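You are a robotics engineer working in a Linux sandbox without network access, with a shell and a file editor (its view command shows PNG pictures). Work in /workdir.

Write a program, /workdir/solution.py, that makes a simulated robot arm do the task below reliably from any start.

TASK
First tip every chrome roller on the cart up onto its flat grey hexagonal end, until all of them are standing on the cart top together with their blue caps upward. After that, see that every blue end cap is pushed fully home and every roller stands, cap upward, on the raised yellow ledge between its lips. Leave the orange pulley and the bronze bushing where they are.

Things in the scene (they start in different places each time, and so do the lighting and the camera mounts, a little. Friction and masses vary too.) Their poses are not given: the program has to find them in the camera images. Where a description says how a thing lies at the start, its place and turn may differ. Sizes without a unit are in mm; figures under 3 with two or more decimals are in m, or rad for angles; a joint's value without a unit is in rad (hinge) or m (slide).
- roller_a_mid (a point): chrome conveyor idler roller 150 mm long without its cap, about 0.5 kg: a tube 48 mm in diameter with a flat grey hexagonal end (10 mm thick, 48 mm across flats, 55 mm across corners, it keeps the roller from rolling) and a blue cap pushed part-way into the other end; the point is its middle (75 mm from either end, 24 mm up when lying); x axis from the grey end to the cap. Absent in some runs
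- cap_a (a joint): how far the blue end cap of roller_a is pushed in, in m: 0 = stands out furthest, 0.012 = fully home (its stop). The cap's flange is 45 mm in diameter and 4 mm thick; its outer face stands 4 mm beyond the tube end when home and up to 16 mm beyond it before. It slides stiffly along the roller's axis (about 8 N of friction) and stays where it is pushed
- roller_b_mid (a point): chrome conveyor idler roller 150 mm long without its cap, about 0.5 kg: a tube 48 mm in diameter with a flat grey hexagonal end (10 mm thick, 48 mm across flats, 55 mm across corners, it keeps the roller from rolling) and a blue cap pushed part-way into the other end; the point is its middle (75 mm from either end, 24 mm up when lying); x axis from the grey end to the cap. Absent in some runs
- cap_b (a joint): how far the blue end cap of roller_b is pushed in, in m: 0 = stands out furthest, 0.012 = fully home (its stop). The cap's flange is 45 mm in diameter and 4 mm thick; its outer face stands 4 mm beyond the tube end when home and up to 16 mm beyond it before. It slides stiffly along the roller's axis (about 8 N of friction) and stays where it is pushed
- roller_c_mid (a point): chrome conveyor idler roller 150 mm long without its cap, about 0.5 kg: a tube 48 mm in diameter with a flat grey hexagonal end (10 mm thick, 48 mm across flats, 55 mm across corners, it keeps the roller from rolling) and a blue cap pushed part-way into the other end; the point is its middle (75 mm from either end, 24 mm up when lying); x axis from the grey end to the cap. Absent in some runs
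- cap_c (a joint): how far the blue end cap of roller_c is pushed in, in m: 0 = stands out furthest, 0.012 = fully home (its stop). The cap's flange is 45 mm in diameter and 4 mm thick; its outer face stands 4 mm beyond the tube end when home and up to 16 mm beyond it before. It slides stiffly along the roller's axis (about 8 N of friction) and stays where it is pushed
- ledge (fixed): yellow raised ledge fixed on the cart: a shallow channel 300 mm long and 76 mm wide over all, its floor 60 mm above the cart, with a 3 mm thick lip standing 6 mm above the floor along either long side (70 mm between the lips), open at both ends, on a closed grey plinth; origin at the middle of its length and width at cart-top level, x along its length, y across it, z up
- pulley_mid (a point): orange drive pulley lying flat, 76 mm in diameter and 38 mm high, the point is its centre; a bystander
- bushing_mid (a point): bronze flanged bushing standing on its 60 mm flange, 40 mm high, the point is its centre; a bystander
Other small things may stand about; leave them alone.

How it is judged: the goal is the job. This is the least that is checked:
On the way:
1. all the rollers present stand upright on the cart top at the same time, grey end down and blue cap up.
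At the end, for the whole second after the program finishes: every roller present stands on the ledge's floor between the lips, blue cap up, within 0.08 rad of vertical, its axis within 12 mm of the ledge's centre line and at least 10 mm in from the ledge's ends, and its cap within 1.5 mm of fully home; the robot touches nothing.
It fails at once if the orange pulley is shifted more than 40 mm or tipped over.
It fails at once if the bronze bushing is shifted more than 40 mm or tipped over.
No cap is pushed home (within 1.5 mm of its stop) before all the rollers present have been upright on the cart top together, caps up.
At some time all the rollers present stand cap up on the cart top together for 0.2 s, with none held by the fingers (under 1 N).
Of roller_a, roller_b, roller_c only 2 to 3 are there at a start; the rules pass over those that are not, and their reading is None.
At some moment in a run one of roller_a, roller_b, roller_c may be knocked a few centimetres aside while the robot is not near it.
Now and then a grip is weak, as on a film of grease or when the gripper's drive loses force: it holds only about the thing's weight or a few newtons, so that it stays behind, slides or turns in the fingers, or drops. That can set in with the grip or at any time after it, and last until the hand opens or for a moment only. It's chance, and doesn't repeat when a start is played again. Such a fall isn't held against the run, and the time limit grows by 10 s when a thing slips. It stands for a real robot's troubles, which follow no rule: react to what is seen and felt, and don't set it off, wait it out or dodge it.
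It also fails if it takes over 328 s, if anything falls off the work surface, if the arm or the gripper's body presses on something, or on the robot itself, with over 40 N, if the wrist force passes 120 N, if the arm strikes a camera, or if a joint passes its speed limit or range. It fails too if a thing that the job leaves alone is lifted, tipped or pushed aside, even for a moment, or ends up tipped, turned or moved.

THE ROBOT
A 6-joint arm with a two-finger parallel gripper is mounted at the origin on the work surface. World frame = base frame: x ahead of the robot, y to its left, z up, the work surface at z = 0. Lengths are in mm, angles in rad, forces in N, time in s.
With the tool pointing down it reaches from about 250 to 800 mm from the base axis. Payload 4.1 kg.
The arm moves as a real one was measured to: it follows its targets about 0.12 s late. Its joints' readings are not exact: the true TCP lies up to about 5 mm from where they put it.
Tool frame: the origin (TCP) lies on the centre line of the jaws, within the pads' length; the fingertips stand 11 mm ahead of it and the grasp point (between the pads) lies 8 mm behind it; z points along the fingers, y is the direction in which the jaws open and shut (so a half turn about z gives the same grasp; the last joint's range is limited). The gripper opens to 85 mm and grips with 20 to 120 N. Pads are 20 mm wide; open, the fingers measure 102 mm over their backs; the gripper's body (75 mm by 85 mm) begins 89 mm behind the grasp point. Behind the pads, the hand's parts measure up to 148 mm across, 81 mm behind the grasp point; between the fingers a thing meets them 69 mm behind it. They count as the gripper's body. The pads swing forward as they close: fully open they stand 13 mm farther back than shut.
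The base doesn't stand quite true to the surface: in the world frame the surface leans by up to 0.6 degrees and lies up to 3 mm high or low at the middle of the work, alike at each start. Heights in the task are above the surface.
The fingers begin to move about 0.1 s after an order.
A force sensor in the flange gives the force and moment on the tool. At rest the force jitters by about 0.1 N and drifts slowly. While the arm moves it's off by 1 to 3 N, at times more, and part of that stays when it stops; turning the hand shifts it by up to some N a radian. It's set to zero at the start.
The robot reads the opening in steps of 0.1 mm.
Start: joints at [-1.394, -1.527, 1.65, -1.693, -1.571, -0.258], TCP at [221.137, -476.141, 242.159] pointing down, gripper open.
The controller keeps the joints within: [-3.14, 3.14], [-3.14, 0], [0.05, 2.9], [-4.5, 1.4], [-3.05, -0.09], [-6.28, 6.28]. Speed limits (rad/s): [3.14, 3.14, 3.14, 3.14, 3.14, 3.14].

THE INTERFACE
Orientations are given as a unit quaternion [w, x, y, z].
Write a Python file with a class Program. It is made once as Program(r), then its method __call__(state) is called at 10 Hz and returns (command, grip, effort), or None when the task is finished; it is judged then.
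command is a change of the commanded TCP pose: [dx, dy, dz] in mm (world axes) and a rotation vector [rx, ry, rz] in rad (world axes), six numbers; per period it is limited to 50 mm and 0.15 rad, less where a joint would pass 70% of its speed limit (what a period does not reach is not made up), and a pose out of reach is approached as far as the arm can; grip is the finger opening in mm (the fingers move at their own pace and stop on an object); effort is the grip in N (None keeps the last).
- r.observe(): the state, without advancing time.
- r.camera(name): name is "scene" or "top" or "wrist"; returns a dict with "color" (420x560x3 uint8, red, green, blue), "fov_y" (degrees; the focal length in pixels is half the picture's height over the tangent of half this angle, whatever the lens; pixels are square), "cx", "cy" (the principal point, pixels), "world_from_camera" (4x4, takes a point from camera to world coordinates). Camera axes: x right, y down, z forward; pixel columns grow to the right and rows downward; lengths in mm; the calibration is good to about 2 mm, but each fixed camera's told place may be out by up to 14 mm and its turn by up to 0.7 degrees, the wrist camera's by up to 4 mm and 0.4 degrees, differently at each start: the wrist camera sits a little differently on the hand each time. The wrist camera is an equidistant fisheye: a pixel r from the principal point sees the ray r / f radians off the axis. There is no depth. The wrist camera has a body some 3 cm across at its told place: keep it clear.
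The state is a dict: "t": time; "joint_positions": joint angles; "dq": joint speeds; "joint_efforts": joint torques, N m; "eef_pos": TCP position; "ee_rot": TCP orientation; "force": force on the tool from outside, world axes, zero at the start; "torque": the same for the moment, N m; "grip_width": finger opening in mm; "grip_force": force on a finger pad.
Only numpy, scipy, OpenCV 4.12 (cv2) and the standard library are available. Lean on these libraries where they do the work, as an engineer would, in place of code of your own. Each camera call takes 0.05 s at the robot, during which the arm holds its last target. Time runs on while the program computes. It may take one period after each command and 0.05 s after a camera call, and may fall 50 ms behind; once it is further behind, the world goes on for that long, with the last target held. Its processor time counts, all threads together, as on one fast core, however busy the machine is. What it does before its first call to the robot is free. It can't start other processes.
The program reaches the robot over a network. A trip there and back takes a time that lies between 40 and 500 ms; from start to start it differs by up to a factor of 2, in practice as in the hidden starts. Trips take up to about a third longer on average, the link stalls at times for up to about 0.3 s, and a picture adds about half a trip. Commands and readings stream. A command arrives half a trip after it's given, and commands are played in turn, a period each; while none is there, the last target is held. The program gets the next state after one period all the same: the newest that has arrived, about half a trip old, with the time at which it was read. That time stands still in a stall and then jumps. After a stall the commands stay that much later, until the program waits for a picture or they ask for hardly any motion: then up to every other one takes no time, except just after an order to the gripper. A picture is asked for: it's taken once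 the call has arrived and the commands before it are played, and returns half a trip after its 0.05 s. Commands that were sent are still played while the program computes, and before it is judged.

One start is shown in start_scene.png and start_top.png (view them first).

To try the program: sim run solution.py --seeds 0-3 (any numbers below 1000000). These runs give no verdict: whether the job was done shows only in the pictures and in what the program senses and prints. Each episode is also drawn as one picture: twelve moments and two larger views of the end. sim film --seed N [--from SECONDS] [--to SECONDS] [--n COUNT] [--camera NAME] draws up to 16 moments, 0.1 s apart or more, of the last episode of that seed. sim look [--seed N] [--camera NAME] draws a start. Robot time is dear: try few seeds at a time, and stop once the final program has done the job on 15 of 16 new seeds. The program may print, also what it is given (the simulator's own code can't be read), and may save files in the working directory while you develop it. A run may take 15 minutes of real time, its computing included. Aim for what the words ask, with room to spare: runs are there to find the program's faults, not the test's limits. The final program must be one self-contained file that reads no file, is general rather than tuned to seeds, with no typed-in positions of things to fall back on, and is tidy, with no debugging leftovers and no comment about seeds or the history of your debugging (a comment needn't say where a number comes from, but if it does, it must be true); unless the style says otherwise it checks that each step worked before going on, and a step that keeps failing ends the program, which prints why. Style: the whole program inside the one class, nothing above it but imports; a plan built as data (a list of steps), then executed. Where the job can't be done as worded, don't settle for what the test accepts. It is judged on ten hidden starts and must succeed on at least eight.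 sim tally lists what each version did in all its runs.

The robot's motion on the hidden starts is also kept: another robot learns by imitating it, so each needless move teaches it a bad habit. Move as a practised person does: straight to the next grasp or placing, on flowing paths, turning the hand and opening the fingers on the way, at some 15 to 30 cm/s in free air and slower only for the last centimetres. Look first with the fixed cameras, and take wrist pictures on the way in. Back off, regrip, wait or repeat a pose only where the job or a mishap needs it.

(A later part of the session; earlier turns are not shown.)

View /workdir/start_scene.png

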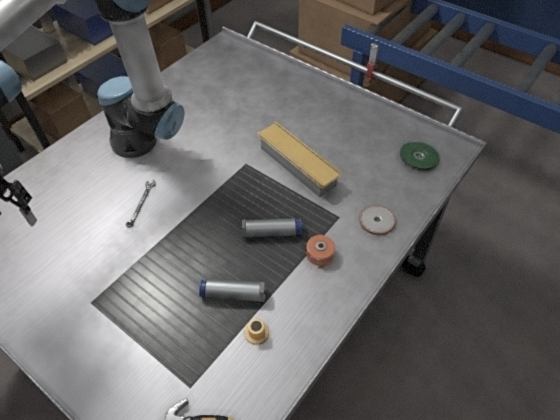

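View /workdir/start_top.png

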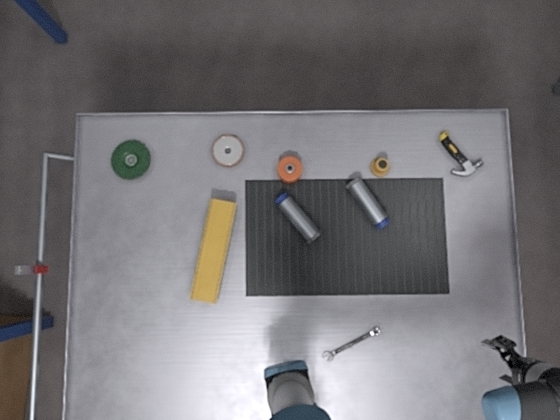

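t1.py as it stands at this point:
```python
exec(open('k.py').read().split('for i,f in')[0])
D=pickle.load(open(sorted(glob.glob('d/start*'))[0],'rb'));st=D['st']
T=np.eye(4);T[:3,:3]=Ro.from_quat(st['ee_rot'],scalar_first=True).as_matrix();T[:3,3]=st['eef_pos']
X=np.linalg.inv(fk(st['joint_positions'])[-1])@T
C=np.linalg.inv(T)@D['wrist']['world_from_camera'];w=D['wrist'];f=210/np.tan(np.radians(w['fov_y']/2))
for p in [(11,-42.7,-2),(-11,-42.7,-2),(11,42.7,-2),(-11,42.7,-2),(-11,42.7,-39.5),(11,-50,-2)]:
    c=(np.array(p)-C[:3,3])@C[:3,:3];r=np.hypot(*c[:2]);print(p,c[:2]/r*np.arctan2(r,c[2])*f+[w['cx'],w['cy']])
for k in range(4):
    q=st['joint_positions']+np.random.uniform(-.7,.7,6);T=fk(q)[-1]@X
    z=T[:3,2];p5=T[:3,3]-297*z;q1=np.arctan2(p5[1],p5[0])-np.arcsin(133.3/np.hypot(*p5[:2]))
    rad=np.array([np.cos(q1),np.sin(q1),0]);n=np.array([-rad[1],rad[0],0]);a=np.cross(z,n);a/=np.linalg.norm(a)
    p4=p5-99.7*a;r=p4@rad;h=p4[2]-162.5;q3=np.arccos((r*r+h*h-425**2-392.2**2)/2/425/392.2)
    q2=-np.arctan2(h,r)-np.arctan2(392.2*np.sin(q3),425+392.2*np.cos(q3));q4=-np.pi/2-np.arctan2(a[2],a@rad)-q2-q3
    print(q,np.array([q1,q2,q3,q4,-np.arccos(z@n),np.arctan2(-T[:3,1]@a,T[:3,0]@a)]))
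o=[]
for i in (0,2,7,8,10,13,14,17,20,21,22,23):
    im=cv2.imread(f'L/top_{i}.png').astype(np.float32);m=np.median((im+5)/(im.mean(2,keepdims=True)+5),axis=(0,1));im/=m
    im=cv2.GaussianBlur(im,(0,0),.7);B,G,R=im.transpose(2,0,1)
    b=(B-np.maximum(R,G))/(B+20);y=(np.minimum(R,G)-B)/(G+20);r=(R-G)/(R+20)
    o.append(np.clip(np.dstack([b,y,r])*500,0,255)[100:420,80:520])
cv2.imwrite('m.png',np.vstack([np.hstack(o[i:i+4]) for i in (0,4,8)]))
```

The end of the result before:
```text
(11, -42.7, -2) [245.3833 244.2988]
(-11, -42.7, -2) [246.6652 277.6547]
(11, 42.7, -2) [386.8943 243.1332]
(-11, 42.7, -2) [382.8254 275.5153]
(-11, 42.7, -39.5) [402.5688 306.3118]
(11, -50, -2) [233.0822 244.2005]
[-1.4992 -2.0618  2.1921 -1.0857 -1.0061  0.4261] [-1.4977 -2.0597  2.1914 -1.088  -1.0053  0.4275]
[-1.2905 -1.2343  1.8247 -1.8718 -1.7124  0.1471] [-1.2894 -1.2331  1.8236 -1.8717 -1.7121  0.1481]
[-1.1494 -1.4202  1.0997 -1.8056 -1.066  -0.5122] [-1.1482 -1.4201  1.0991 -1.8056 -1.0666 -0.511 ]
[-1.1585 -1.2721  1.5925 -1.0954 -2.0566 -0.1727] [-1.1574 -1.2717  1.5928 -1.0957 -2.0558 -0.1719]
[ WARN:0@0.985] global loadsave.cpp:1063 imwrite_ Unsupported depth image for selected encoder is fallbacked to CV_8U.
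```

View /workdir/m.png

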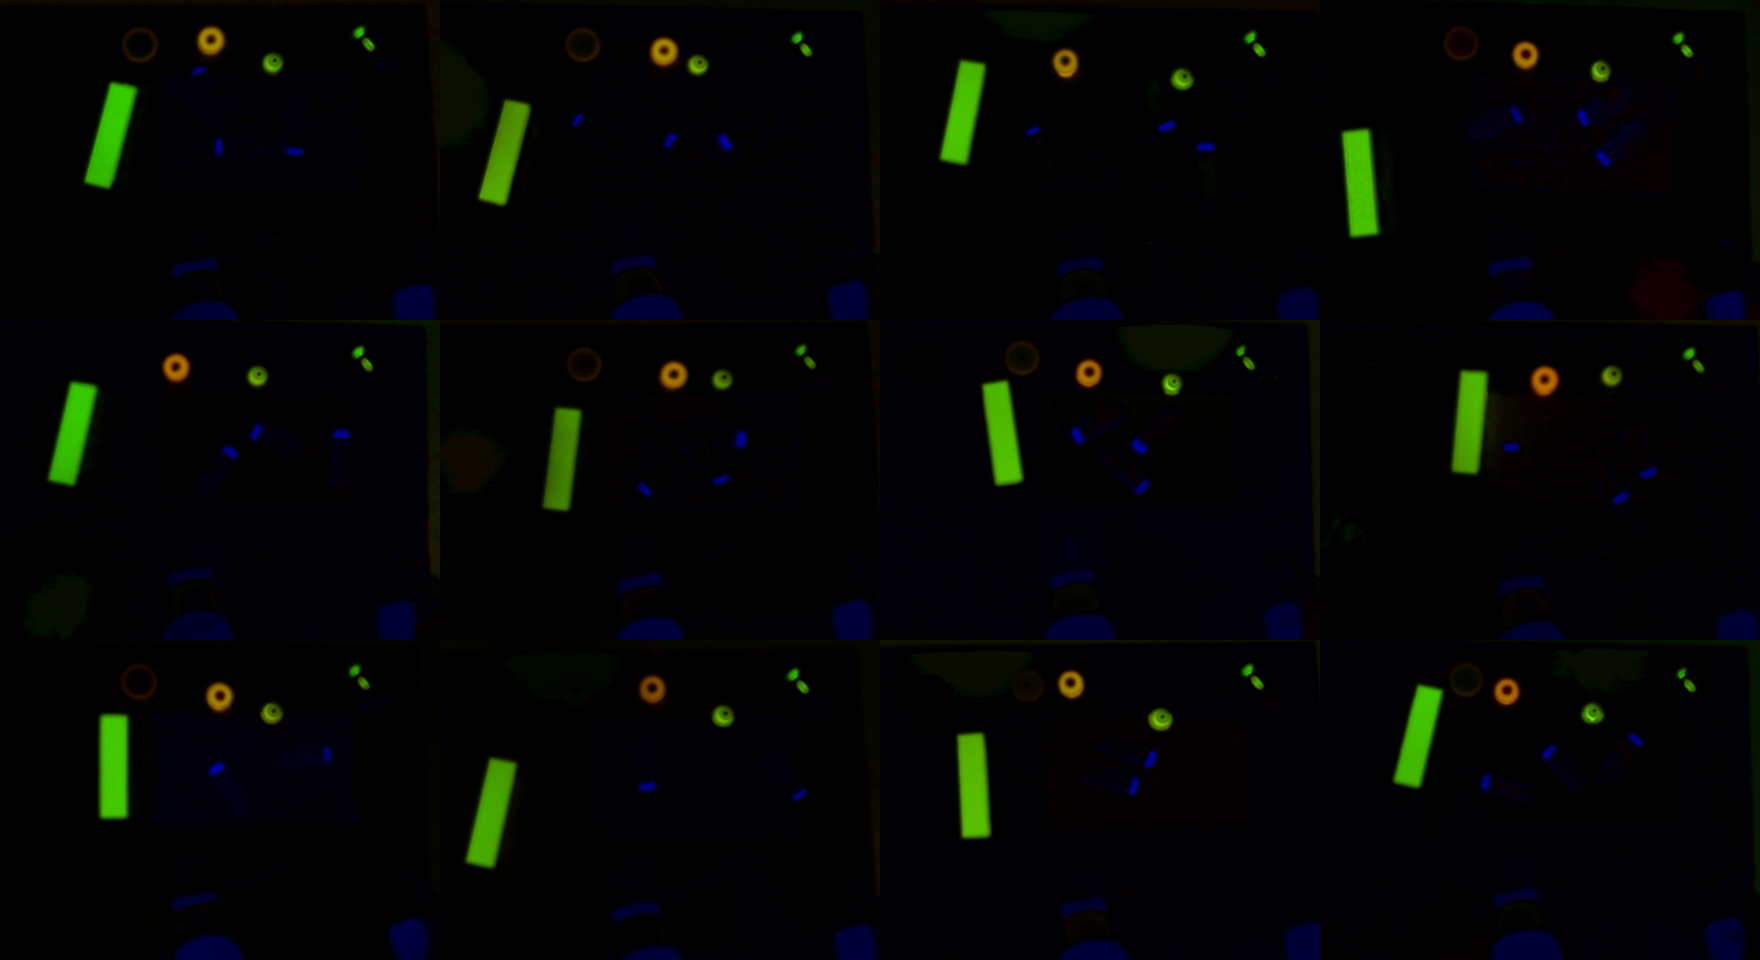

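```bash
cd /workdir; cat > solution.py <<'E'
from itertools import permutations, product
from types import SimpleNamespace

import cv2
import numpy as np
from scipy import ndimage, optimize
from scipy.spatial.transform import Rotation


class Program:
    """Stands the rollers up on the cart, then puts each on the ledge and presses its cap home.

    A hand pose is [x, y, z, yaw, pitch] of the TCP. The jaw axis is always level, yaw is the
    heading of the hand's camera side, and a positive pitch swings the fingers toward it.
    Steps and motions are generators that yield one robot command per period.
    """

    class Mishap(Exception):
        """A step did not have its intended result."""

    PERIOD = 0.1
    UP = np.array([0.0, 0.0, 1.0])

    # The things, mm.
    RADIUS, HALF, CAP_RADIUS = 24.0, 75.0, 22.5
    CAP_HOME, CAP_TRAVEL = 154.0, 12.0
    CAP_FACE = 161.0           # grey end to the face of a cap that is part-way in
    CAP_CENTRE = 82.0          # roller's middle to the middle of its cap's visible part
    FLOOR, LIP = 60.0, 66.0
    LEDGE_HALF = np.array([150.0, 38.0])
    SLOTS = (-85.0, 0.0, 85.0)

    # The arm (UR5e dimensions) and the hand, as balls [x, y, z, radius] in the tool frame.
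    SHOULDER, UPPER, FORE, SIDE, WRIST, TOOL = 162.5, 425.0, 392.2, 133.3, 99.7, 297.0
    JOINT_LOW = np.array([-3.0, -3.0, 0.45, -4.35, -2.85, -6.1])
    JOINT_HIGH = np.array([3.0, -0.15, 2.7, 1.25, -0.3, 6.1])
    FINGERS = [[0, side * y, z, radius] for side in (-1, 1) for y, z, radius in
               ((47, -10, 10), (48, -30, 11), (50, -52, 13))]
    HAND = np.array(FINGERS + [[0, 52, -78, 22], [0, -52, -78, 22], [0, 50, -105, 25],
                               [0, -50, -105, 25], [0, 0, -130, 50], [0, 0, -170, 48],
                               [0, 0, -210, 45], [0, 0, -250, 45], [80, -24, -180, 30]], float)

    # Handling.
    OPEN, RELEASE = 85.0, 66.0             # openings, mm
    FIRM, GENTLE = 80.0, 30.0              # grips, N
    SPEED, NEAR_SPEED = 270.0, 130.0       # mm/s
    TURN_SPEED, JOINT_SPEED = 1.2, 1.5     # rad/s
    SIDE_GRASP = 6.0                       # TCP toward the cap from a lying roller's middle
    TOP_GRASP = 116.0                      # TCP above a standing roller's foot
    TOUCH_FORCE, PRESS_FORCE, BUMP_FORCE = 7.0, 22.0, 35.0
    ROOM = 25.0                            # clearance that paths aim for, mm
    TRIES = 4

    def __init__(self, r):
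        cv2.setNumThreads(1)
        self.r = r
        self.state = r.observe()
        self.pose = self.measured_pose(0.0)
        self.joints = np.array(self.state["joint_positions"])
        self.home = self.pose.copy()
        self.grip, self.effort = self.OPEN, self.FIRM
        self.mount_error = np.zeros(3)
        self.top_errors = []
        self.rollers, self.bystanders = [], []
        self.ledge = self.free_space = self.held = None
        self.all_stood = False
        self.job = self.run()

    def __call__(self, state):
        self.state = state
        return next(self.job, None)

    # ------------------------------------------------------------------ the plan

    def make_plan(self):
        """The steps that remain, as a list of (name, roller)."""
        lying = [r for r in self.rollers if r.stage == "lying"]
        lying = min(permutations(lying), key=self.tour_length)
        plan = [("stand_up", r) for r in lying]
        if not self.all_stood:
            plan.append(("check_standing", None))
        plan += [("press_cap", r) for r in self.rollers if r.stage == "shelved"]
        on_cart = [r for r in self.rollers if r.stage in ("lying", "standing")]
        for roller in sorted(on_cart, key=lambda r: abs(self.on_ledge(r.mid)[1])):
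            plan += [("shelve", roller), ("press_cap", roller)]
        return plan + [("check_shelved", None)]

    def tour_length(self, rollers):
        stops = [self.pose[:2]] + [r.mid[:2] for r in rollers] + [self.ledge.mid[:2]]
        return np.linalg.norm(np.diff(stops, axis=0), axis=1).sum()

    def run(self):
        """Executes the plan; after a mishap, looks at the scene again and plans anew."""
        failures = {}
        try:
            self.survey()
            plan = self.make_plan()
            while plan:
                name, roller = plan.pop(0)
                try:
                    yield from getattr(self, name)(roller)
                except self.Mishap as mishap:
                    print(f"{self.state['t']:.1f} s, {name}: {mishap}")
                    key = name, id(roller)
                    failures[key] = failures.get(key, 0) + 1
                    if failures[key] == self.TRIES:
                        raise self.Mishap(f"{name} failed {self.TRIES} times")
                    yield from self.recover()
                    plan = self.make_plan()
            print(f"Done: {len(self.rollers)} rollers stand on the ledge with their caps home.")
        except self.Mishap as mishap:
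            print(f"Giving up: {mishap}")

    # ------------------------------------------------------------------ the steps

    def stand_up(self, roller):
        """Takes a lying roller with a slanted hand, turns it a quarter turn and sets it down."""
        pitch, route = self.choose_side_grasp(roller)
        yield from self.move(route, self.OPEN)
        if self.sight(roller) > 30:
            pitch, route = self.choose_side_grasp(roller)
            yield from self.move(route)
            self.sight(roller)
        _, above, grasp = self.side_grasp(roller, pitch)
        yield from self.move([above, grasp], slow_end=True)
        yield from self.take(roller)
        route = self.choose_stand(roller)
        yield from self.move(route)
        yield from self.set_down(0.0)
        self.check_upright(roller)
        roller.stage, roller.flats = "standing", self.pose[3]
        yield from self.let_go(self.OPEN)

    def check_standing(self, _):
        """Sees that every roller stands on the cart, free of the fingers."""
        yield from self.hold(2)
        self.check_caps()
        self.all_stood = True

    def shelve(self, roller):
        """Takes a standing roller from above and stands it on the ledge."""
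        yaw = self.choose_top_grasp(roller)
        for _ in range(2):
            look = np.r_[roller.mid[:2] - 20 * self.heading(yaw)[:2], roller.mid[2] + 140, yaw, 0]
            yield from self.move(self.route_to([look])[1], self.OPEN)
            if self.sight(roller) < 20:
                break
        grasp = np.r_[roller.mid + (self.TOP_GRASP - self.HALF) * self.UP, self.pose[3], 0]
        yield from self.move([self.raised(grasp, 80), grasp], slow_end=True)
        yield from self.take(roller)
        slot = self.free_slot()
        hover = self.over_slot(slot, self.LIP + self.TOP_GRASP + 18)
        yield from self.move(self.route_to([hover])[1])
        view = self.picture("wrist")
        self.sight_held(view, roller)
        self.sight_ledge(view, slot)
        above_foot = self.pose[2] - roller.mid[2] + self.HALF
        yield from self.move([self.over_slot(slot, self.LIP + above_foot + 3)], slow_end=True)
        yield from self.set_down(self.FLOOR)
        roller.stage = "shelved"
        yield from self.let_go(self.RELEASE)

    def press_cap(self, roller):
        """Pushes the cap with the shut fingertips until the force shows it is at its stop."""
        home = roller.mid[2] - self.HALF + self.CAP_HOME + 11
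        over = np.r_[roller.mid[:2], home + self.CAP_TRAVEL + 8, self.pose[3], 0]
        if np.linalg.norm(over[:2] - self.pose[:2]) > 15:
            yield from self.move(self.route_to([self.raised(over, 35)])[1], self.OPEN)
            self.sight(roller)
            over[:2] = roller.mid[:2]
        yield from self.move([over])
        self.effort = self.FIRM
        yield from self.fingers(0.0, lambda width: width < 8)
        stop = yield from self.feel_down(self.PRESS_FORCE, home - 12, 1.2)
        if abs(stop - home) > 9:
            raise self.Mishap("the cap stopped at the wrong height")
        roller.stage = "done"

    def check_shelved(self, _):
        """Withdraws the hand and sees that every roller still stands in its place."""
        yield from self.move([self.raised(self.pose, 80)])
        self.check_caps()

    def recover(self):
        """Puts down what the hand holds, clears the view and finds the rollers again."""
        if self.held and self.state["grip_width"] > 30:
            try:
                yield from self.feel_down(self.TOUCH_FORCE, 25.0, 3.0)
            except self.Mishap as mishap:
                print(f"Putting the roller down: {mishap}")
            yield from self.let_go(self.OPEN)
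        self.held = None
        away = self.departure()
        high = np.r_[away[:2], max(away[2], 290.0), away[3:]]
        aside = np.r_[self.home[:2], high[2], high[3], 0]
        yield from self.move([away, high, aside], self.OPEN, guarded=False)
        self.find_rollers(self.picture("top"))

    # ------------------------------------------------------------------ hand and touch

    def fingers(self, opening, arrived):
        self.grip = opening
        for _ in range(35):
            yield self.command(self.pose)
            if arrived(self.state["grip_width"]):
                return
        raise self.Mishap("the fingers are blocked")

    def take(self, roller):
        self.effort = self.FIRM
        yield from self.fingers(
            20.0, lambda width: width < 35 or (width < 51 and self.state["grip_force"] > 1))
        if self.state["grip_width"] < 42:
            raise self.Mishap("the fingers missed the roller")
        frame = self.frames(self.pose)
        self.held = SimpleNamespace(roller=roller, axis=roller.axis @ frame,
                                    mid=(roller.mid - self.pose[:3]) @ frame)

    def let_go(self, opening):
        self.held = None
        yield from self.fingers(opening, lambda width: width > 56)

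    def set_down(self, level):
        """Lowers the held roller until the surface at the given level carries it."""
        roller = self.held.roller
        expected = self.pose[2] - (roller.mid[2] - self.HALF - level)
        self.effort = self.GENTLE
        yield from self.feel_down(self.TOUCH_FORCE, expected - 20, 1.5)
        roller.mid[2], roller.axis = level + self.HALF, self.UP

    def feel_down(self, force, lowest, step):
        """Creeps down until the hand feels a force, eases off and returns that TCP height.

        The target never leads the last reading by more than a few steps, so that a slow or
        stalled link cannot drive the hand on into the contact.
        """
        rest = []
        for _ in range(200):
            height, felt = self.state["eef_pos"][2], self.state["force"][2]
            if len(rest) < 5:
                rest.append(felt)
            if felt - min(np.median(rest), 5.0) > force:
                yield self.command(np.r_[self.pose[:2], height + 0.3, self.pose[3:]])
                return height
            if height < lowest:
                break
            target = np.clip(height - 3 * step, self.pose[2] - step, self.pose[2])
            yield self.command(np.r_[self.pose[:2], target, self.pose[3:]])
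            self.check_hold()
        raise self.Mishap("nothing was felt under the hand")

    def check_hold(self):
        if self.held and self.state["grip_width"] < 40:
            self.held = None
            raise self.Mishap("the roller slipped out of the fingers")

    # ------------------------------------------------------------------ motion

    def command(self, pose):
        frame = self.frames(pose)
        turn = Rotation.from_matrix(frame @ self.frames(self.pose).T).as_rotvec()
        change = np.r_[pose[:3] - self.pose[:3], turn]
        self.joints = self.arm(pose[None])[0][0]
        self.pose = pose.copy()
        if self.held:
            self.held.roller.mid = pose[:3] + frame @ self.held.mid
            self.held.roller.axis = frame @ self.held.axis
        return change, self.grip, self.effort

    def hold(self, periods):
        for _ in range(periods):
            yield self.command(self.pose)

    def move(self, route, opening=None, slow_end=False, guarded=True):
        """Flows through the poses of a route; smoothing in time rounds corners and ends."""
        poses = self.along(route, 12)
        times = self.durations(poses, self.arm(poses)[0])
        if slow_end:
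            length = np.linalg.norm(poses[-1, :3] - poses[-2, :3])
            times[-12:] = np.maximum(times[-12:], length / self.NEAR_SPEED)
        times = np.r_[0, np.cumsum(times + 1e-6)]
        ticks = np.linspace(0, times[-1], int(np.ceil(times[-1] / self.PERIOD)) + 1)
        path = np.column_stack([np.interp(ticks, times, column) for column in poses.T])
        path = ndimage.convolve1d(np.pad(path, ((1, 2), (0, 0)), "edge"),
                                  np.array([1, 2, 3, 2, 1]) / 9, axis=0, mode="nearest")
        for tick, pose in enumerate(path):
            if opening and tick >= 2:
                self.grip = opening
            yield self.command(pose)
            self.check_hold()
            under_way = np.linalg.norm(self.state["eef_pos"] - poses[0, :3]) > 8
            if guarded and under_way and np.linalg.norm(self.state["force"]) > self.BUMP_FORCE:
                for back in path[max(tick - 6, 0):tick][::-1]:
                    yield self.command(back)
                raise self.Mishap("the hand bumped into something")

    def along(self, route, count, start=None):
        """Poses along a route, count to a leg."""
        corners = np.array([self.pose if start is None else start] + list(route))
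        legs = np.linspace(corners[:-1], corners[1:], count, endpoint=False, axis=1)
        return np.vstack([legs.reshape(-1, 5), corners[-1]])

    def durations(self, poses, joints):
        change = np.diff(poses, axis=0)
        return np.max([np.linalg.norm(change[:, :3], axis=1) / self.SPEED,
                       np.linalg.norm(change[:, 3:], axis=1) / self.TURN_SPEED,
                       np.abs(np.diff(joints, axis=0)).max(axis=1) / self.JOINT_SPEED], axis=0)

    # ------------------------------------------------------------------ grasps and routes

    def side_grasp(self, roller, pitch):
        """Poses to look from, come in by and grip at, the hand leaning over the cap end."""
        toward = -np.sign(pitch) * roller.axis
        yaw = self.nearest(np.arctan2(toward[1], toward[0]), self.pose[3])
        if abs(self.joints[5] - (yaw - self.pose[3])) > 4.7:
            yaw += 2 * np.pi * np.sign(self.joints[5])
        grasp = np.r_[roller.mid + self.SIDE_GRASP * roller.axis, yaw, pitch]
        look = np.r_[grasp[:3] + (70 if pitch > 0 else 30) * roller.axis + 85 * self.UP,
                     yaw, max(pitch, -0.25)]
        above = np.r_[grasp[:3] + 20 * roller.axis + 52 * self.UP, yaw, pitch]
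        return [look, above, grasp]

    def choose_side_grasp(self, roller):
        """The best pitch to take a lying roller with, and the route to look at it from."""
        options = []
        for slant, side in product((0.7, 0.55, 0.4, 0.25), (1, -1)):
            cost, route = self.route_to(self.side_grasp(roller, side * slant), roller)
            options.append((cost - 5 * slant - 0.3 * side, side * slant, route[:-2]))
        return self.best(options, "the roller is out of reach")

    def choose_stand(self, roller):
        """The route that stands the held roller on a nearby spot with room around it."""
        steps = np.arange(-240, 241, 20.0)
        spots = roller.mid[:2] + np.array(list(product(steps, steps)))
        costs = self.spot_costs(spots, roller) + np.linalg.norm(spots - roller.mid[:2], axis=1) / 150
        pitch = self.pose[4] - np.sign(self.pose[4]) * np.pi / 2
        options = []
        for _ in range(4):
            index = np.argmin(costs)
            spot, spot_cost = spots[index], costs[index]
            costs[np.linalg.norm(spots - spot, axis=1) < 70] = np.inf
            for turn, lift in product(np.arange(-4, 5) * 0.6, (0, 55)):
                end = np.r_[spot, self.HALF + 9, self.pose[3] + turn, pitch]
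                end[:3] -= self.frames(end) @ self.held.mid
                crest = self.raised(0.4 * self.pose + 0.6 * end, 50 + lift)
                route = [self.raised(self.pose, 35 + lift), crest, self.raised(end, 18 + lift), end]
                options.append((spot_cost + self.cost(route, roller), route))
        return self.best(options, "there is no room to stand the roller")[0]

    def spot_costs(self, spots, roller):
        """How much a roller standing on each spot would be in the way or hard to reach."""
        def short(distance, wanted):
            return np.maximum(wanted - distance, 0) / 20

        def apart(point):
            return np.linalg.norm(spots - point[:2], axis=1)

        reach = np.linalg.norm(spots, axis=1)
        costs = short(reach, 420) + short(-reach, -660) + 2 * short(self.free_space(spots), 55)
        costs += short(self.ledge_distance(np.c_[spots, np.zeros(len(spots))]), 120)
        for thing in self.bystanders:
            costs += short(apart(thing.mid), 190)
        for other in self.rollers:
            if other is not roller:
                costs += short(apart(other.mid), 150)
                if other.stage == "lying":
                    costs += short(apart(other.mid + 110 * other.axis), 150)
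        return costs

    def choose_top_grasp(self, roller):
        """The yaw to take a standing roller with, such that its flats will face the lips."""
        if not self.ledge.sighted:
            self.ledge.yaw = self.nearest(self.ledge.yaw, self.pose[3], np.pi)
        goal = self.nearest(self.ledge.yaw, self.pose[3])
        middle = self.nearest(roller.flats + np.pi / 2, goal, np.pi / 3)
        options = []
        for yaw in middle + np.arange(-2, 3) * np.pi / 3:
            grasp = np.r_[roller.mid + (self.TOP_GRASP - self.HALF) * self.UP, yaw, 0]
            turning = (yaw - goal) ** 2 + (yaw - self.pose[3]) ** 2
            options.append((self.cost([grasp], roller, self.raised(grasp, 100)) + turning / 2, yaw))
        return self.best(options, "the standing roller is out of reach")[0]

    def free_slot(self):
        taken = [self.on_ledge(r.mid)[0] for r in self.rollers if r.stage in ("shelved", "done")]
        return max(self.SLOTS + (-120.0, 120.0, -42.0, 42.0),
                   key=lambda slot: min([68.0] + [abs(slot - x) for x in taken]))

    def over_slot(self, slot, height):
        place = self.ledge.mid + slot * self.heading(self.ledge.yaw)
        return np.r_[place[:2], height, self.nearest(self.ledge.yaw, self.pose[3]), 0]

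    def departure(self):
        """The pose that draws the fingers straight back from whatever they are at."""
        return self.pose - np.r_[70 * self.frames(self.pose)[:, 2], 0, 0]

    def route_to(self, ending, target=None):
        """The cost and poses of the lowest clear arc that leads to the given last poses."""
        goal = ending[0]
        beside = any(np.linalg.norm(r.mid - self.pose[:3]) < 100 for r in self.rollers)
        start = [self.departure()] if beside else []
        first = start[0] if start else self.pose
        routes = [start + ending]
        for height in (225.0, 265.0, 305.0, 375.0):
            vias = [first + share * (goal - first) for share in (0.15, 0.85)]
            routes.append(start + [np.r_[v[:2], max(v[2], height), v[3:]] for v in vias] + ending)
        routes.append(start + [np.r_[v[:2], 375.0, v[3:]] for v in (first, goal)] + ending)
        return min(((self.cost(route, target), route) for route in routes), key=lambda o: o[0])

    def best(self, options, complaint):
        cost, *choice = min(options, key=lambda option: option[0])
        if not np.isfinite(cost):
            raise self.Mishap(complaint)
        return choice

    def cost(self, route, target=None, start=None):
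        """A route's duration plus penalties for tight clearance and awkward joint angles."""
        poses = self.along(route, 5, start)
        joints, links = self.arm(poses)
        margin = np.minimum(joints - self.JOINT_LOW, self.JOINT_HIGH - joints)[1:].min()
        if margin < -0.1:
            return np.inf
        balls = self.hand_balls(poses, links)
        body = balls[:, len(self.FINGERS):]
        gaps = [(body[..., 2] - body[..., 3]).min(axis=1)]
        for a, b, radius in links[:3]:
            gaps.append(self.gap(balls[:, :len(self.HAND)], a[:, None], b[:, None], radius))
        if self.held:
            target = self.held.roller
            local = self.held.mid + np.outer((-55, -20, 20, 65), self.held.axis)
            balls = np.hstack([balls, self.placed(poses, np.c_[local, np.full(4, 28.0)])])
        gaps.append((self.ledge_distance(balls[..., :3]) - balls[..., 3]).min(axis=1) + 8)
        for thing in self.bystanders:
            gaps.append(self.gap(balls, thing.mid - 15 * self.UP, thing.mid - 14 * self.UP, 50))
        for other in self.rollers:
            if other is not target:
                gaps.append(self.gap(balls, other.mid - 60 * other.axis,
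                                     other.mid + 75 * other.axis, 27))
        crowding = (np.maximum(self.ROOM - np.array(gaps), 0) ** 2).max(axis=1).sum() / 100
        return self.durations(poses, joints).sum() + crowding + 10 * max(0.25 - margin, 0)

    # ------------------------------------------------------------------ geometry

    @staticmethod
    def heading(yaw):
        return np.stack([np.cos(yaw), np.sin(yaw), np.zeros_like(yaw)], axis=-1)

    @staticmethod
    def nearest(angle, reference, period=2 * np.pi):
        return angle + period * np.round((reference - angle) / period)

    @staticmethod
    def raised(pose, height):
        return pose + np.array([0, 0, height, 0, 0])

    @staticmethod
    def unit(vectors):
        return vectors / np.linalg.norm(vectors, axis=-1, keepdims=True)

    @staticmethod
    def gap(balls, a, b, radius):
        """The least distance from each row of balls to the capsule from a to b."""
        offset, span = balls[..., :3] - a, b - a
        share = np.clip((offset * span).sum(-1) / (span * span).sum(-1), 0, 1)
        distance = np.linalg.norm(offset - share[..., None] * span, axis=-1)
        return (distance - balls[..., 3] - radius).min(axis=-1)

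    def frames(self, poses):
        ahead, pitch = self.heading(poses[..., 3]), poses[..., 4:]
        return np.stack([np.cos(pitch) * ahead + np.sin(pitch) * self.UP,
                         self.heading(poses[..., 3] - np.pi / 2),
                         np.sin(pitch) * ahead - np.cos(pitch) * self.UP], axis=-1)

    def measured_pose(self, yaw):
        x = Rotation.from_quat(np.roll(self.state["ee_rot"], -1)).as_matrix()[:, 0]
        return np.r_[self.state["eef_pos"], self.nearest(np.arctan2(x[1], x[0]), yaw), np.arcsin(x[2])]

    def arm(self, poses):
        """Joint angles along a run of poses, and the arm's links as (end, end, radius)."""
        x, y, z = np.moveaxis(self.frames(poses), -1, 0)
        wrist = poses[:, :3] - self.TOOL * z
        reach = np.maximum(np.hypot(wrist[:, 0], wrist[:, 1]), self.SIDE)
        q1 = np.arctan2(wrist[:, 1], wrist[:, 0]) - np.arcsin(self.SIDE / reach)
        out, side = self.heading(q1), self.heading(q1 + np.pi / 2)
        axis = self.unit(np.cross(z, side))
        fore_end = wrist - self.WRIST * axis
        r, h = (fore_end * out).sum(1), fore_end[:, 2] - self.SHOULDER
        q3 = np.arccos(np.clip((r * r + h * h - self.UPPER ** 2 - self.FORE ** 2)
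                               / (2 * self.UPPER * self.FORE), -1, 1))
        q2 = -np.arctan2(h, r) - np.arctan2(self.FORE * np.sin(q3),
                                            self.UPPER + self.FORE * np.cos(q3))
        q4 = -np.pi / 2 - np.arctan2(axis[:, 2], (axis * out).sum(1)) - q2 - q3
        q5 = -np.arccos((z * side).sum(1))
        q6 = np.unwrap(np.arctan2(-(y * axis).sum(1), (x * axis).sum(1)))
        q6 += self.nearest(q6[0], self.joints[5]) - q6[0]
        shoulder = np.zeros_like(out) + self.SHOULDER * self.UP
        elbow = shoulder + self.UPPER * (np.cos(q2)[:, None] * out - np.sin(q2)[:, None] * self.UP)
        links = [(shoulder - 60 * self.UP, shoulder + self.SIDE * side, 85),
                 (shoulder + self.SIDE * side, elbow + self.SIDE * side, 65),
                 (elbow, fore_end - self.SIDE * side, 45),
                 (fore_end - self.SIDE * side, fore_end, 58), (fore_end, wrist, 58)]
        return np.column_stack([q1, q2, q3, q4, q5, q6]), links

    def placed(self, poses, balls):
        """Tool-frame balls in the world, a row for each pose."""
        centres = poses[:, None, :3] + balls[:, :3] @ self.frames(poses).transpose(0, 2, 1)
        return np.dstack([centres, np.tile(balls[:, 3], (len(poses), 1))])

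    def hand_balls(self, poses, links):
        wrist = np.stack([links[3][0], links[4][0], links[4][1]], axis=1)
        wrist = np.dstack([wrist, np.full(wrist.shape[:2], links[4][2])])
        return np.hstack([self.placed(poses, self.HAND), wrist])

    def on_ledge(self, points):
        """Coordinates along and across the ledge."""
        return (points - self.ledge.mid) @ self.heading(self.ledge.yaw + np.array([0, np.pi / 2])).T

    def ledge_distance(self, points):
        outside = np.maximum(np.abs(self.on_ledge(points)) - self.LEDGE_HALF, 0)
        return np.hypot(np.linalg.norm(outside, axis=-1), np.maximum(points[..., 2] - self.LIP, 0))

    # ------------------------------------------------------------------ cameras

    def picture(self, name):
        """A picture with its corrected camera pose and maps of brightness, blue and yellow."""
        shot = self.r.camera(name)
        place = np.array(shot["world_from_camera"], float)
        origin = place[:3, 3]
        if name == "wrist":
            origin = origin + self.frames(self.pose) @ self.mount_error
        elif name == "top":
            origin = origin + self.top_error()
        colour = shot["color"].astype(np.float32)
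        coarse = colour[::6, ::6] + 5
        white = np.median(coarse / coarse.mean(axis=2, keepdims=True), axis=(0, 1))
        red, green, blue = cv2.split(cv2.GaussianBlur(colour / white, (0, 0), 0.7))
        return SimpleNamespace(
            origin=origin, frame=place[:3, :3], fisheye=name == "wrist",
            focal=len(colour) / 2 / np.tan(np.radians(shot["fov_y"]) / 2),
            centre=np.array([shot["cx"], shot["cy"]]),
            light=np.log(cv2.cvtColor(colour, cv2.COLOR_RGB2GRAY) + 15),
            blue=(blue - np.maximum(red, green)) / (blue + 20),
            yellow=(np.minimum(red, green) - blue) / (green + 20))

    def top_error(self):
        return np.median(self.top_errors, axis=0) if self.top_errors else np.zeros(3)

    @staticmethod
    def project(view, points):
        local = (points - view.origin) @ view.frame
        flat, depth = local[..., :2], local[..., 2:]
        if not view.fisheye:
            return view.centre + view.focal * flat / depth
        radius = np.linalg.norm(flat, axis=-1, keepdims=True) + 1e-9
        return view.centre + view.focal * flat / radius * np.arctan2(radius, depth)

    @staticmethod
    def locate(view, pixels, height):
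        """The points at a given height that the pixels show."""
        flat = (pixels - view.centre) / view.focal
        angle = np.linalg.norm(flat, axis=-1, keepdims=True) + 1e-9
        depth = angle / np.tan(angle) if view.fisheye else np.ones_like(angle)
        rays = np.concatenate([flat, depth], axis=-1) @ view.frame.T
        return view.origin + rays * (height - view.origin[2]) / np.minimum(rays[..., 2:], -1e-3)

    def sample(self, view, image, points):
        pixels = self.project(view, points)
        return ndimage.map_coordinates(image, [pixels[..., 1], pixels[..., 0]], order=1, mode="nearest")

    @staticmethod
    def blobs(image, faint, strong, least):
        """Patches of a colour map, each cut at half its own strength: centre, area, outline."""
        labels, _ = ndimage.label(image > faint)
        found = []
        for index, box in enumerate(ndimage.find_objects(labels), 1):
            patch = np.where(labels[box] == index, image[box], 0)
            if (patch > strong).sum() >= least:
                mask = patch > np.percentile(patch[patch > strong], 70) / 2
                corner = np.array([box[1].start, box[0].start])
                outlines, _ = cv2.findContours(mask.astype(np.uint8), cv2.RETR_EXTERNAL,
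                                               cv2.CHAIN_APPROX_NONE)
                found.append(SimpleNamespace(
                    centre=corner + ndimage.center_of_mass(mask)[::-1], area=mask.sum(),
                    outline=corner + max(outlines, key=len)[:, 0]))
        return found

    def footprint(self, view, blob, height):
        """Centre, length, width and heading of the rectangle around a blob at some height."""
        points = self.locate(view, blob.outline, height)[:, :2].astype(np.float32)
        centre, (a, b), angle = cv2.minAreaRect(points)
        return np.r_[centre, height], max(a, b), min(a, b), np.radians(angle + 90 * (b > a))

    # ------------------------------------------------------------------ seeing

    def survey(self):
        """The first look: ledge, bystanders, rollers, free space and the wrist camera's mount."""
        top = self.picture("top")
        for blob in self.blobs(top.yellow, 0.1, 0.17, 25):
            mid, length, width, yaw = self.footprint(top, blob, self.LIP)
            if 260 < length < 340 and 55 < width < 110:
                self.ledge = SimpleNamespace(mid=mid, yaw=yaw, sighted=False)
            elif length < 180:
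                self.bystanders.append(
                    SimpleNamespace(mid=self.locate(top, blob.centre, 30.0), sighted=False))
        if self.ledge is None:
            raise self.Mishap("the ledge is not in view")
        self.find_rollers(top)
        self.map_free_space(top)
        self.calibrate_mount(self.picture("wrist"))

    def calibrate_mount(self, view):
        """Finds the wrist camera's sideways offset from where it sees the open fingertips."""
        share = np.linspace(0.1, 0.9, 8)[:, None]
        points, outward = [], []
        for side in (-1, 1):
            mirror = np.array([1, side, 1])
            for a, b, normal in (((10, 43.2, -4), (-10, 43.2, -4), (0, -1, 0)),
                                 ((10, 43.2, -4), (10, 49.0, -4), (1, 0, 0)),
                                 ((-10, 43.2, -4), (-10, 43.2, -45), (-0.7, -0.7, 0))):
                points.append((a + share * np.subtract(b, a)) * mirror)
                outward.append(np.tile(0.7 * mirror * normal, (len(share), 1)))
        points, outward = np.vstack(points), np.vstack(outward)
        steps = np.arange(-6, 6.1, 0.25)
        errors = np.array(list(product(steps, steps, [0.0])))
        outside, inside = (
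            self.sample(view, view.light, self.pose[:3]
                        + (points + sign * outward - errors[:, None]) @ self.frames(self.pose).T)
            for sign in (1, -1))
        contrast = np.tanh((outside - inside) / 0.5).mean(axis=1)
        if contrast.max() > 0.12:
            self.mount_error = errors[np.argmax(contrast)]

    def map_free_space(self, top):
        """Maps the distance to the nearest small thing on the cart, rollers aside."""
        cell, extent = 5.0, 900.0
        steps = np.arange(-extent, extent, cell)
        grid = np.stack(np.meshgrid(steps, steps, [10.0], indexing="ij"), axis=-1)[:, :, 0]
        light = (40 * self.sample(top, top.light, grid)).astype(np.uint8)
        odd = cv2.blur(cv2.absdiff(light, cv2.medianBlur(light, 21)), (3, 3)) > 10
        for roller in self.rollers:
            ends = [tuple(int(v) for v in ((roller.mid + t * roller.axis)[1::-1] + extent) / cell)
                    for t in (-80, 90)]
            odd = cv2.line(odd.astype(np.uint8), *ends, 0, 21)
        distance = cell * ndimage.distance_transform_edt(odd == 0)
        self.free_space = lambda spots: ndimage.map_coordinates(
            distance, ((spots - self.top_error()[:2] + extent) / cell).T, order=1)

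    def tube_score(self, view, caps, axes):
        """How much the picture looks like a tube behind each cap: long edges, a bright middle."""
        across = self.unit(np.cross(axes, view.origin - caps))
        lengthwise = np.linspace(-140, -18, 15)[:, None, None]
        sideways = np.linspace(-30, 30, 21)[:, None]
        points = (caps[:, None, None] + lengthwise * axes[:, None, None]
                  + sideways * across[:, None, None])
        light = self.sample(view, view.light, points)
        slope = np.diff(light, axis=2)
        stripes = np.abs(np.tanh(slope / 0.12).mean(axis=1)).mean(axis=1)
        rims = np.maximum(light[..., 2:5].min(axis=2), light[..., -5:-2].min(axis=2))
        ridge = np.tanh((light[..., 7:14].mean(axis=2) - rims) / 0.2).mean(axis=1)
        return stripes + 0.4 * ridge

    def fit_lying(self, view, blob, level):
        """The lying roller that a blue blob is the cap of, with the score of the fit."""
        cap = self.locate(view, blob.centre, level + self.RADIUS)
        yaws = np.radians(np.arange(0, 360, 3.0))
        yaw = yaws[np.argmax(self.tube_score(view, np.tile(cap, (len(yaws), 1)), self.heading(yaws)))]
        turns, shifts = np.array(list(product(np.radians(np.arange(-4, 4.1, 0.5)), (-3, 0, 3)))).T
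        caps = cap + np.outer(shifts, self.heading(yaw + np.pi / 2))
        axes = self.heading(yaw + turns)
        scores = self.tube_score(view, caps, axes)
        axis = axes[np.argmax(scores)]
        return SimpleNamespace(stage="lying", mid=cap - self.CAP_CENTRE * axis, axis=axis,
                               score=scores.max(), flats=0.0, sighted=False)

    def fit_standing(self, view, blob, level):
        """The standing roller that a blue blob is the cap of, if the blob is such a disc."""
        face, length, width, _ = self.footprint(view, blob, level + self.CAP_FACE)
        if not (34 < width and length < 60):
            return None
        return SimpleNamespace(stage="shelved" if level else "standing", axis=self.UP, score=1.0,
                               mid=np.r_[face[:2], level + self.HALF], flats=0.0, sighted=False)

    def caps(self, view):
        return self.blobs(view.blue, 0.08, 0.2, 40 if view.fisheye else 4)

    def over_ledge(self, point):
        return np.all(np.abs(self.on_ledge(point)) < self.LEDGE_HALF)

    def detect(self, top):
        """The rollers that the top camera shows, the clearest first."""
        found = []
        for blob in self.caps(top):
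            place, length, _, _ = self.footprint(top, blob, self.RADIUS)
            if length > 75 or not 230 < np.linalg.norm(place[:2]) < 950:
                continue
            shelved = self.over_ledge(self.locate(top, blob.centre, self.FLOOR + self.CAP_FACE))
            roller = self.fit_standing(top, blob, self.FLOOR * shelved) or self.fit_lying(top, blob, 0)
            if roller.stage == "lying":
                high = self.fit_lying(top, blob, self.FLOOR)
                roller = high if self.over_ledge(high.mid) else roller
            if roller.score > 0.45:
                found.append(roller)
        return sorted(found, key=lambda r: -r.score)

    def find_rollers(self, top):
        """Sets or renews the record of all the rollers from a top picture."""
        found = self.detect(top)[:len(self.rollers) or 3]
        if len(found) < max(len(self.rollers), 2):
            raise self.Mishap(f"only {len(found)} of the rollers can be seen")
        self.rollers = self.rollers or found
        found = min(permutations(found), key=lambda order: sum(
            np.sqrt(np.linalg.norm(a.mid - b.mid)) for a, b in zip(order, self.rollers)))
        for roller, seen in zip(self.rollers, found):
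            if not (roller.stage == "done" and seen.stage == "shelved"):
                roller.stage, roller.mid, roller.axis = seen.stage, seen.mid, seen.axis

    def sight(self, roller):
        """Corrects a roller's pose from a wrist picture; returns how far its ends were out."""
        view = self.picture("wrist")
        lying = roller.stage == "lying"
        fit, height = (self.fit_lying, self.RADIUS) if lying else (self.fit_standing, self.HALF)
        fits = [fit(view, blob, roller.mid[2] - height) for blob in self.caps(view)]
        fits = [f for f in fits if f and f.score > 0.45 and np.linalg.norm(f.mid - roller.mid) < 90
                and min(self.rollers, key=lambda r: np.linalg.norm(f.mid - r.mid)) is roller]
        if not fits:
            raise self.Mishap("the roller is not where it was")
        seen = min(fits, key=lambda f: np.linalg.norm(f.mid - roller.mid))
        shift, swing = seen.mid - roller.mid, self.HALF * np.linalg.norm(seen.axis - roller.axis)
        first_time, roller.sighted = not roller.sighted, True
        roller.mid, roller.axis = seen.mid, seen.axis
        if first_time and swing < 5 and np.linalg.norm(shift) < 30:
            before = self.top_error()
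            self.top_errors.append(before + shift)
            for thing in self.rollers + self.bystanders + [self.ledge]:
                if not thing.sighted:
                    thing.mid = thing.mid + self.top_error() - before
        return np.linalg.norm(shift) + swing

    def check_upright(self, roller):
        self.picture("wrist")

    def sight_held(self, view, roller):
        pass

    def sight_ledge(self, view, slot):
        """Corrects the ledge's line from the outer edges of its lips in a wrist picture."""
        along = np.linspace(max(slot + 10, -135), 135, 25)
        turns = [0.0] if self.ledge.sighted else np.radians(np.arange(-3, 3.1, 0.25))
        turns, shifts = np.array(list(product(turns, np.arange(-30, 30.1, 0.5)))).T
        ahead = self.heading(self.ledge.yaw + turns)[:, None]
        across = self.heading(self.ledge.yaw + turns + np.pi / 2)[:, None]
        line = self.ledge.mid + shifts[:, None, None] * across + along[:, None] * ahead
        contrast = sum(sign * self.sample(view, view.yellow, line + side * (38 - sign * d) * across)
                       for side, sign, d in product((-1, 1), (-1, 1), (1.5, 4))).mean(axis=1) / 4
        best = np.argmax(contrast)
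        if contrast[best] < 0.06:
            raise self.Mishap("the ledge is not under the hand")
        self.ledge.mid = self.ledge.mid + shifts[best] * across[best, 0]
        self.ledge.yaw += turns[best]
        self.ledge.sighted = True

    def check_caps(self):
        """Sees, with as many cameras as it takes, a cap on top of every standing roller."""
        unseen = list(self.rollers)
        for name in ("scene", "top", "wrist"):
            view = self.picture(name)
            caps = self.caps(view)
            unseen = [r for r in unseen if not any(np.linalg.norm(
                (self.locate(view, cap.centre, r.mid[2] + self.CAP_CENTRE) - r.mid)[:2]) < 50
                for cap in caps)]
            if not unseen:
                return
        raise self.Mishap("a roller no longer stands where it was put")
E
cat > tail.py <<'E'

import pickle, os, time
Base = Program
class Program(Base):
    def __init__(s, r):
        s.log=[]; s.pics=[]; s.ev=[]
        class W:
            def observe(_): return r.observe()
            def camera(_, n):
                c=r.camera(n); s.pics.append((s.state['t'],n,c,s.pose.copy(),s.mount_error.copy(),[(x.stage,x.mid.copy(),x.axis.copy()) for x in s.rollers], s.held and (s.held.mid.copy(),s.held.axis.copy()), s.ledge and (s.ledge.mid.copy(),s.ledge.yaw))); return c
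        np.set_printoptions(precision=1,suppress=True)
        Base.__init__(s, W())
    def P(s,*a): print('%.1f'%s.state['t'],*a)
    def __call__(s, st):
        t=time.process_time(); o=None
        try:
            o=Base.__call__(s, st)
        finally:
            t=time.process_time()-t
            if t>0.25: s.P('cpu %.2f'%t)
            s.log.append((st,s.pose.copy(),s.grip,s.effort,bool(s.held)))
            if o is None:
                k='%04d'%(abs(s.pics[0][2]['world_from_camera'][0,3])*100%10000); print('log',k)
                pickle.dump((s.log,s.pics),open('d/run_%s.pkl'%k,'wb'))
        return o
    def survey(s):
        Base.survey(s); s.P('mount',s.mount_error,'ledge',s.ledge.mid,[(r.mid,round(r.score,2)) for r in s.rollers])
    def sight(s,r):
        m=r.mid.copy(); o=Base.sight(s,r); s.P('sight',r.stage,r.mid,r.mid-m,'%.1f'%o,np.degrees(s.pose[3:])); return o
    def sight_ledge(s,v,slot):
        m,y=s.ledge.mid.copy(),s.ledge.yaw; Base.sight_ledge(s,v,slot); s.P('ledge',s.ledge.mid-m,'%.2f'%np.degrees(s.ledge.yaw-y),'held',s.held.mid,100*s.held.axis)
    def feel_down(s,f,*a):
        z=s.pose[2]; t=s.state['t']; h=yield from Base.feel_down(s,f,*a); s.P('feel',f,'from %.1f to %.1f in %.1fs'%(z,h,s.state['t']-t),s.state['force'],s.pose[:2],np.degrees(s.pose[3:])); return h
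E
cat > off.py <<'E'
import numpy as np,pickle,glob,cv2,time
from solution import Program
np.set_printoptions(precision=1,suppress=True)
D=pickle.load(open(sorted(glob.glob('d/start*'))[0],'rb'))
o=[];M=[]
for i in range(24):
    class R:
        def observe(s): return D['st']
        def camera(s,n): return dict(D[n],color=cv2.imread(f'L/{n}_{i}.png')[:,:,::-1].copy())
    p=Program(R());t=time.time();p.survey();t1=time.time()-t;M.append(p.mount_error)
    im=cv2.imread(f'L/top_{i}.png');v=p.picture('top');px=lambda x:tuple(int(round(a)) for a in p.project(v,x))
    for r in p.rollers: cv2.line(im,px(r.mid-75*r.axis),px(r.mid+75*r.axis),(0,0,255))
    for b in p.bystanders: cv2.circle(im,px(b.mid),3,(255,0,255))
    s=f'{i} {t1:.2f} {p.mount_error[:2]} {[round(float(r.score),2) for r in p.rollers]}'
    from types import SimpleNamespace as NS
    def go(route):
        for q in p.along(route,6): p.command(q)
    for n,r in p.make_plan():
        if n=='stand_up':
            t=time.time();pitch,route=p.choose_side_grasp(r);t1=time.time()-t;c=p.cost(route+p.side_grasp(r,pitch)[1:],r);go(route);go(p.side_grasp(r,pitch)[1:])
            F=p.frames(p.pose);p.held=NS(roller=r,axis=r.axis@F,mid=(r.mid-p.pose[:3])@F);y=p.pose[3]
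            t=time.time();route=p.choose_stand(r);t2=time.time()-t;c2=p.cost(route);go(route);p.held=None;r.stage='standing'
            s+=f' | p{pitch} c{c:.1f} turn{p.pose[3]-y:.1f} c{c2:.1f} ({t1:.2f},{t2:.2f})'
            cv2.circle(im,px(r.mid*[1,1,0]),8,(0,255,0))
    print(s);o.append(im[100:380,80:520])
print(np.mean(M,0),np.std(M,0))
cv2.imwrite('m.png',np.vstack([np.hstack(o[i:i+4]) for i in range(0,24,4)]))
E
python3 off.py
```

View /workdir/m.png

```text
0 0.17 [ 2.8 -0.8] [1.09, 1.02, 0.95] | p0.7 c2.2 turn0.6 c2.1 (0.05,0.08) | p-0.7 c4.7 turn-0.6 c1.6 (0.04,0.09) | p-0.55 c4.5 turn-1.2 c1.8 (0.04,0.08)
1 0.13 [2.2 3.2] [0.99, 0.98] | p0.7 c2.6 turn0.0 c1.5 (0.05,0.08) | p-0.55 c4.1 turn0.6 c1.6 (0.03,0.08)
Traceback (most recent call last):
  File "/workdir/off.py", line 20, in <module>
    t=time.time();pitch,route=p.choose_side_grasp(r);t1=time.time()-t;c=p.cost(route+p.side_grasp(r,pitch)[1:],r);go(route);go(p.side_grasp(r,pitch)[1:])
                              ~~~~~~~~~~~~~~~~~~~^^^
  File "/workdir/solution.py", line 329, in choose_side_grasp
    return self.best(options, "the roller is out of reach")
           ~~~~~~~~~^^^^^^^^^^^^^^^^^^^^^^^^^^^^^^^^^^^^^^^
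  File "/workdir/solution.py", line 412, in best
    raise self.Mishap(complaint)
solution.Program.Mishap: the roller is out of reach
```

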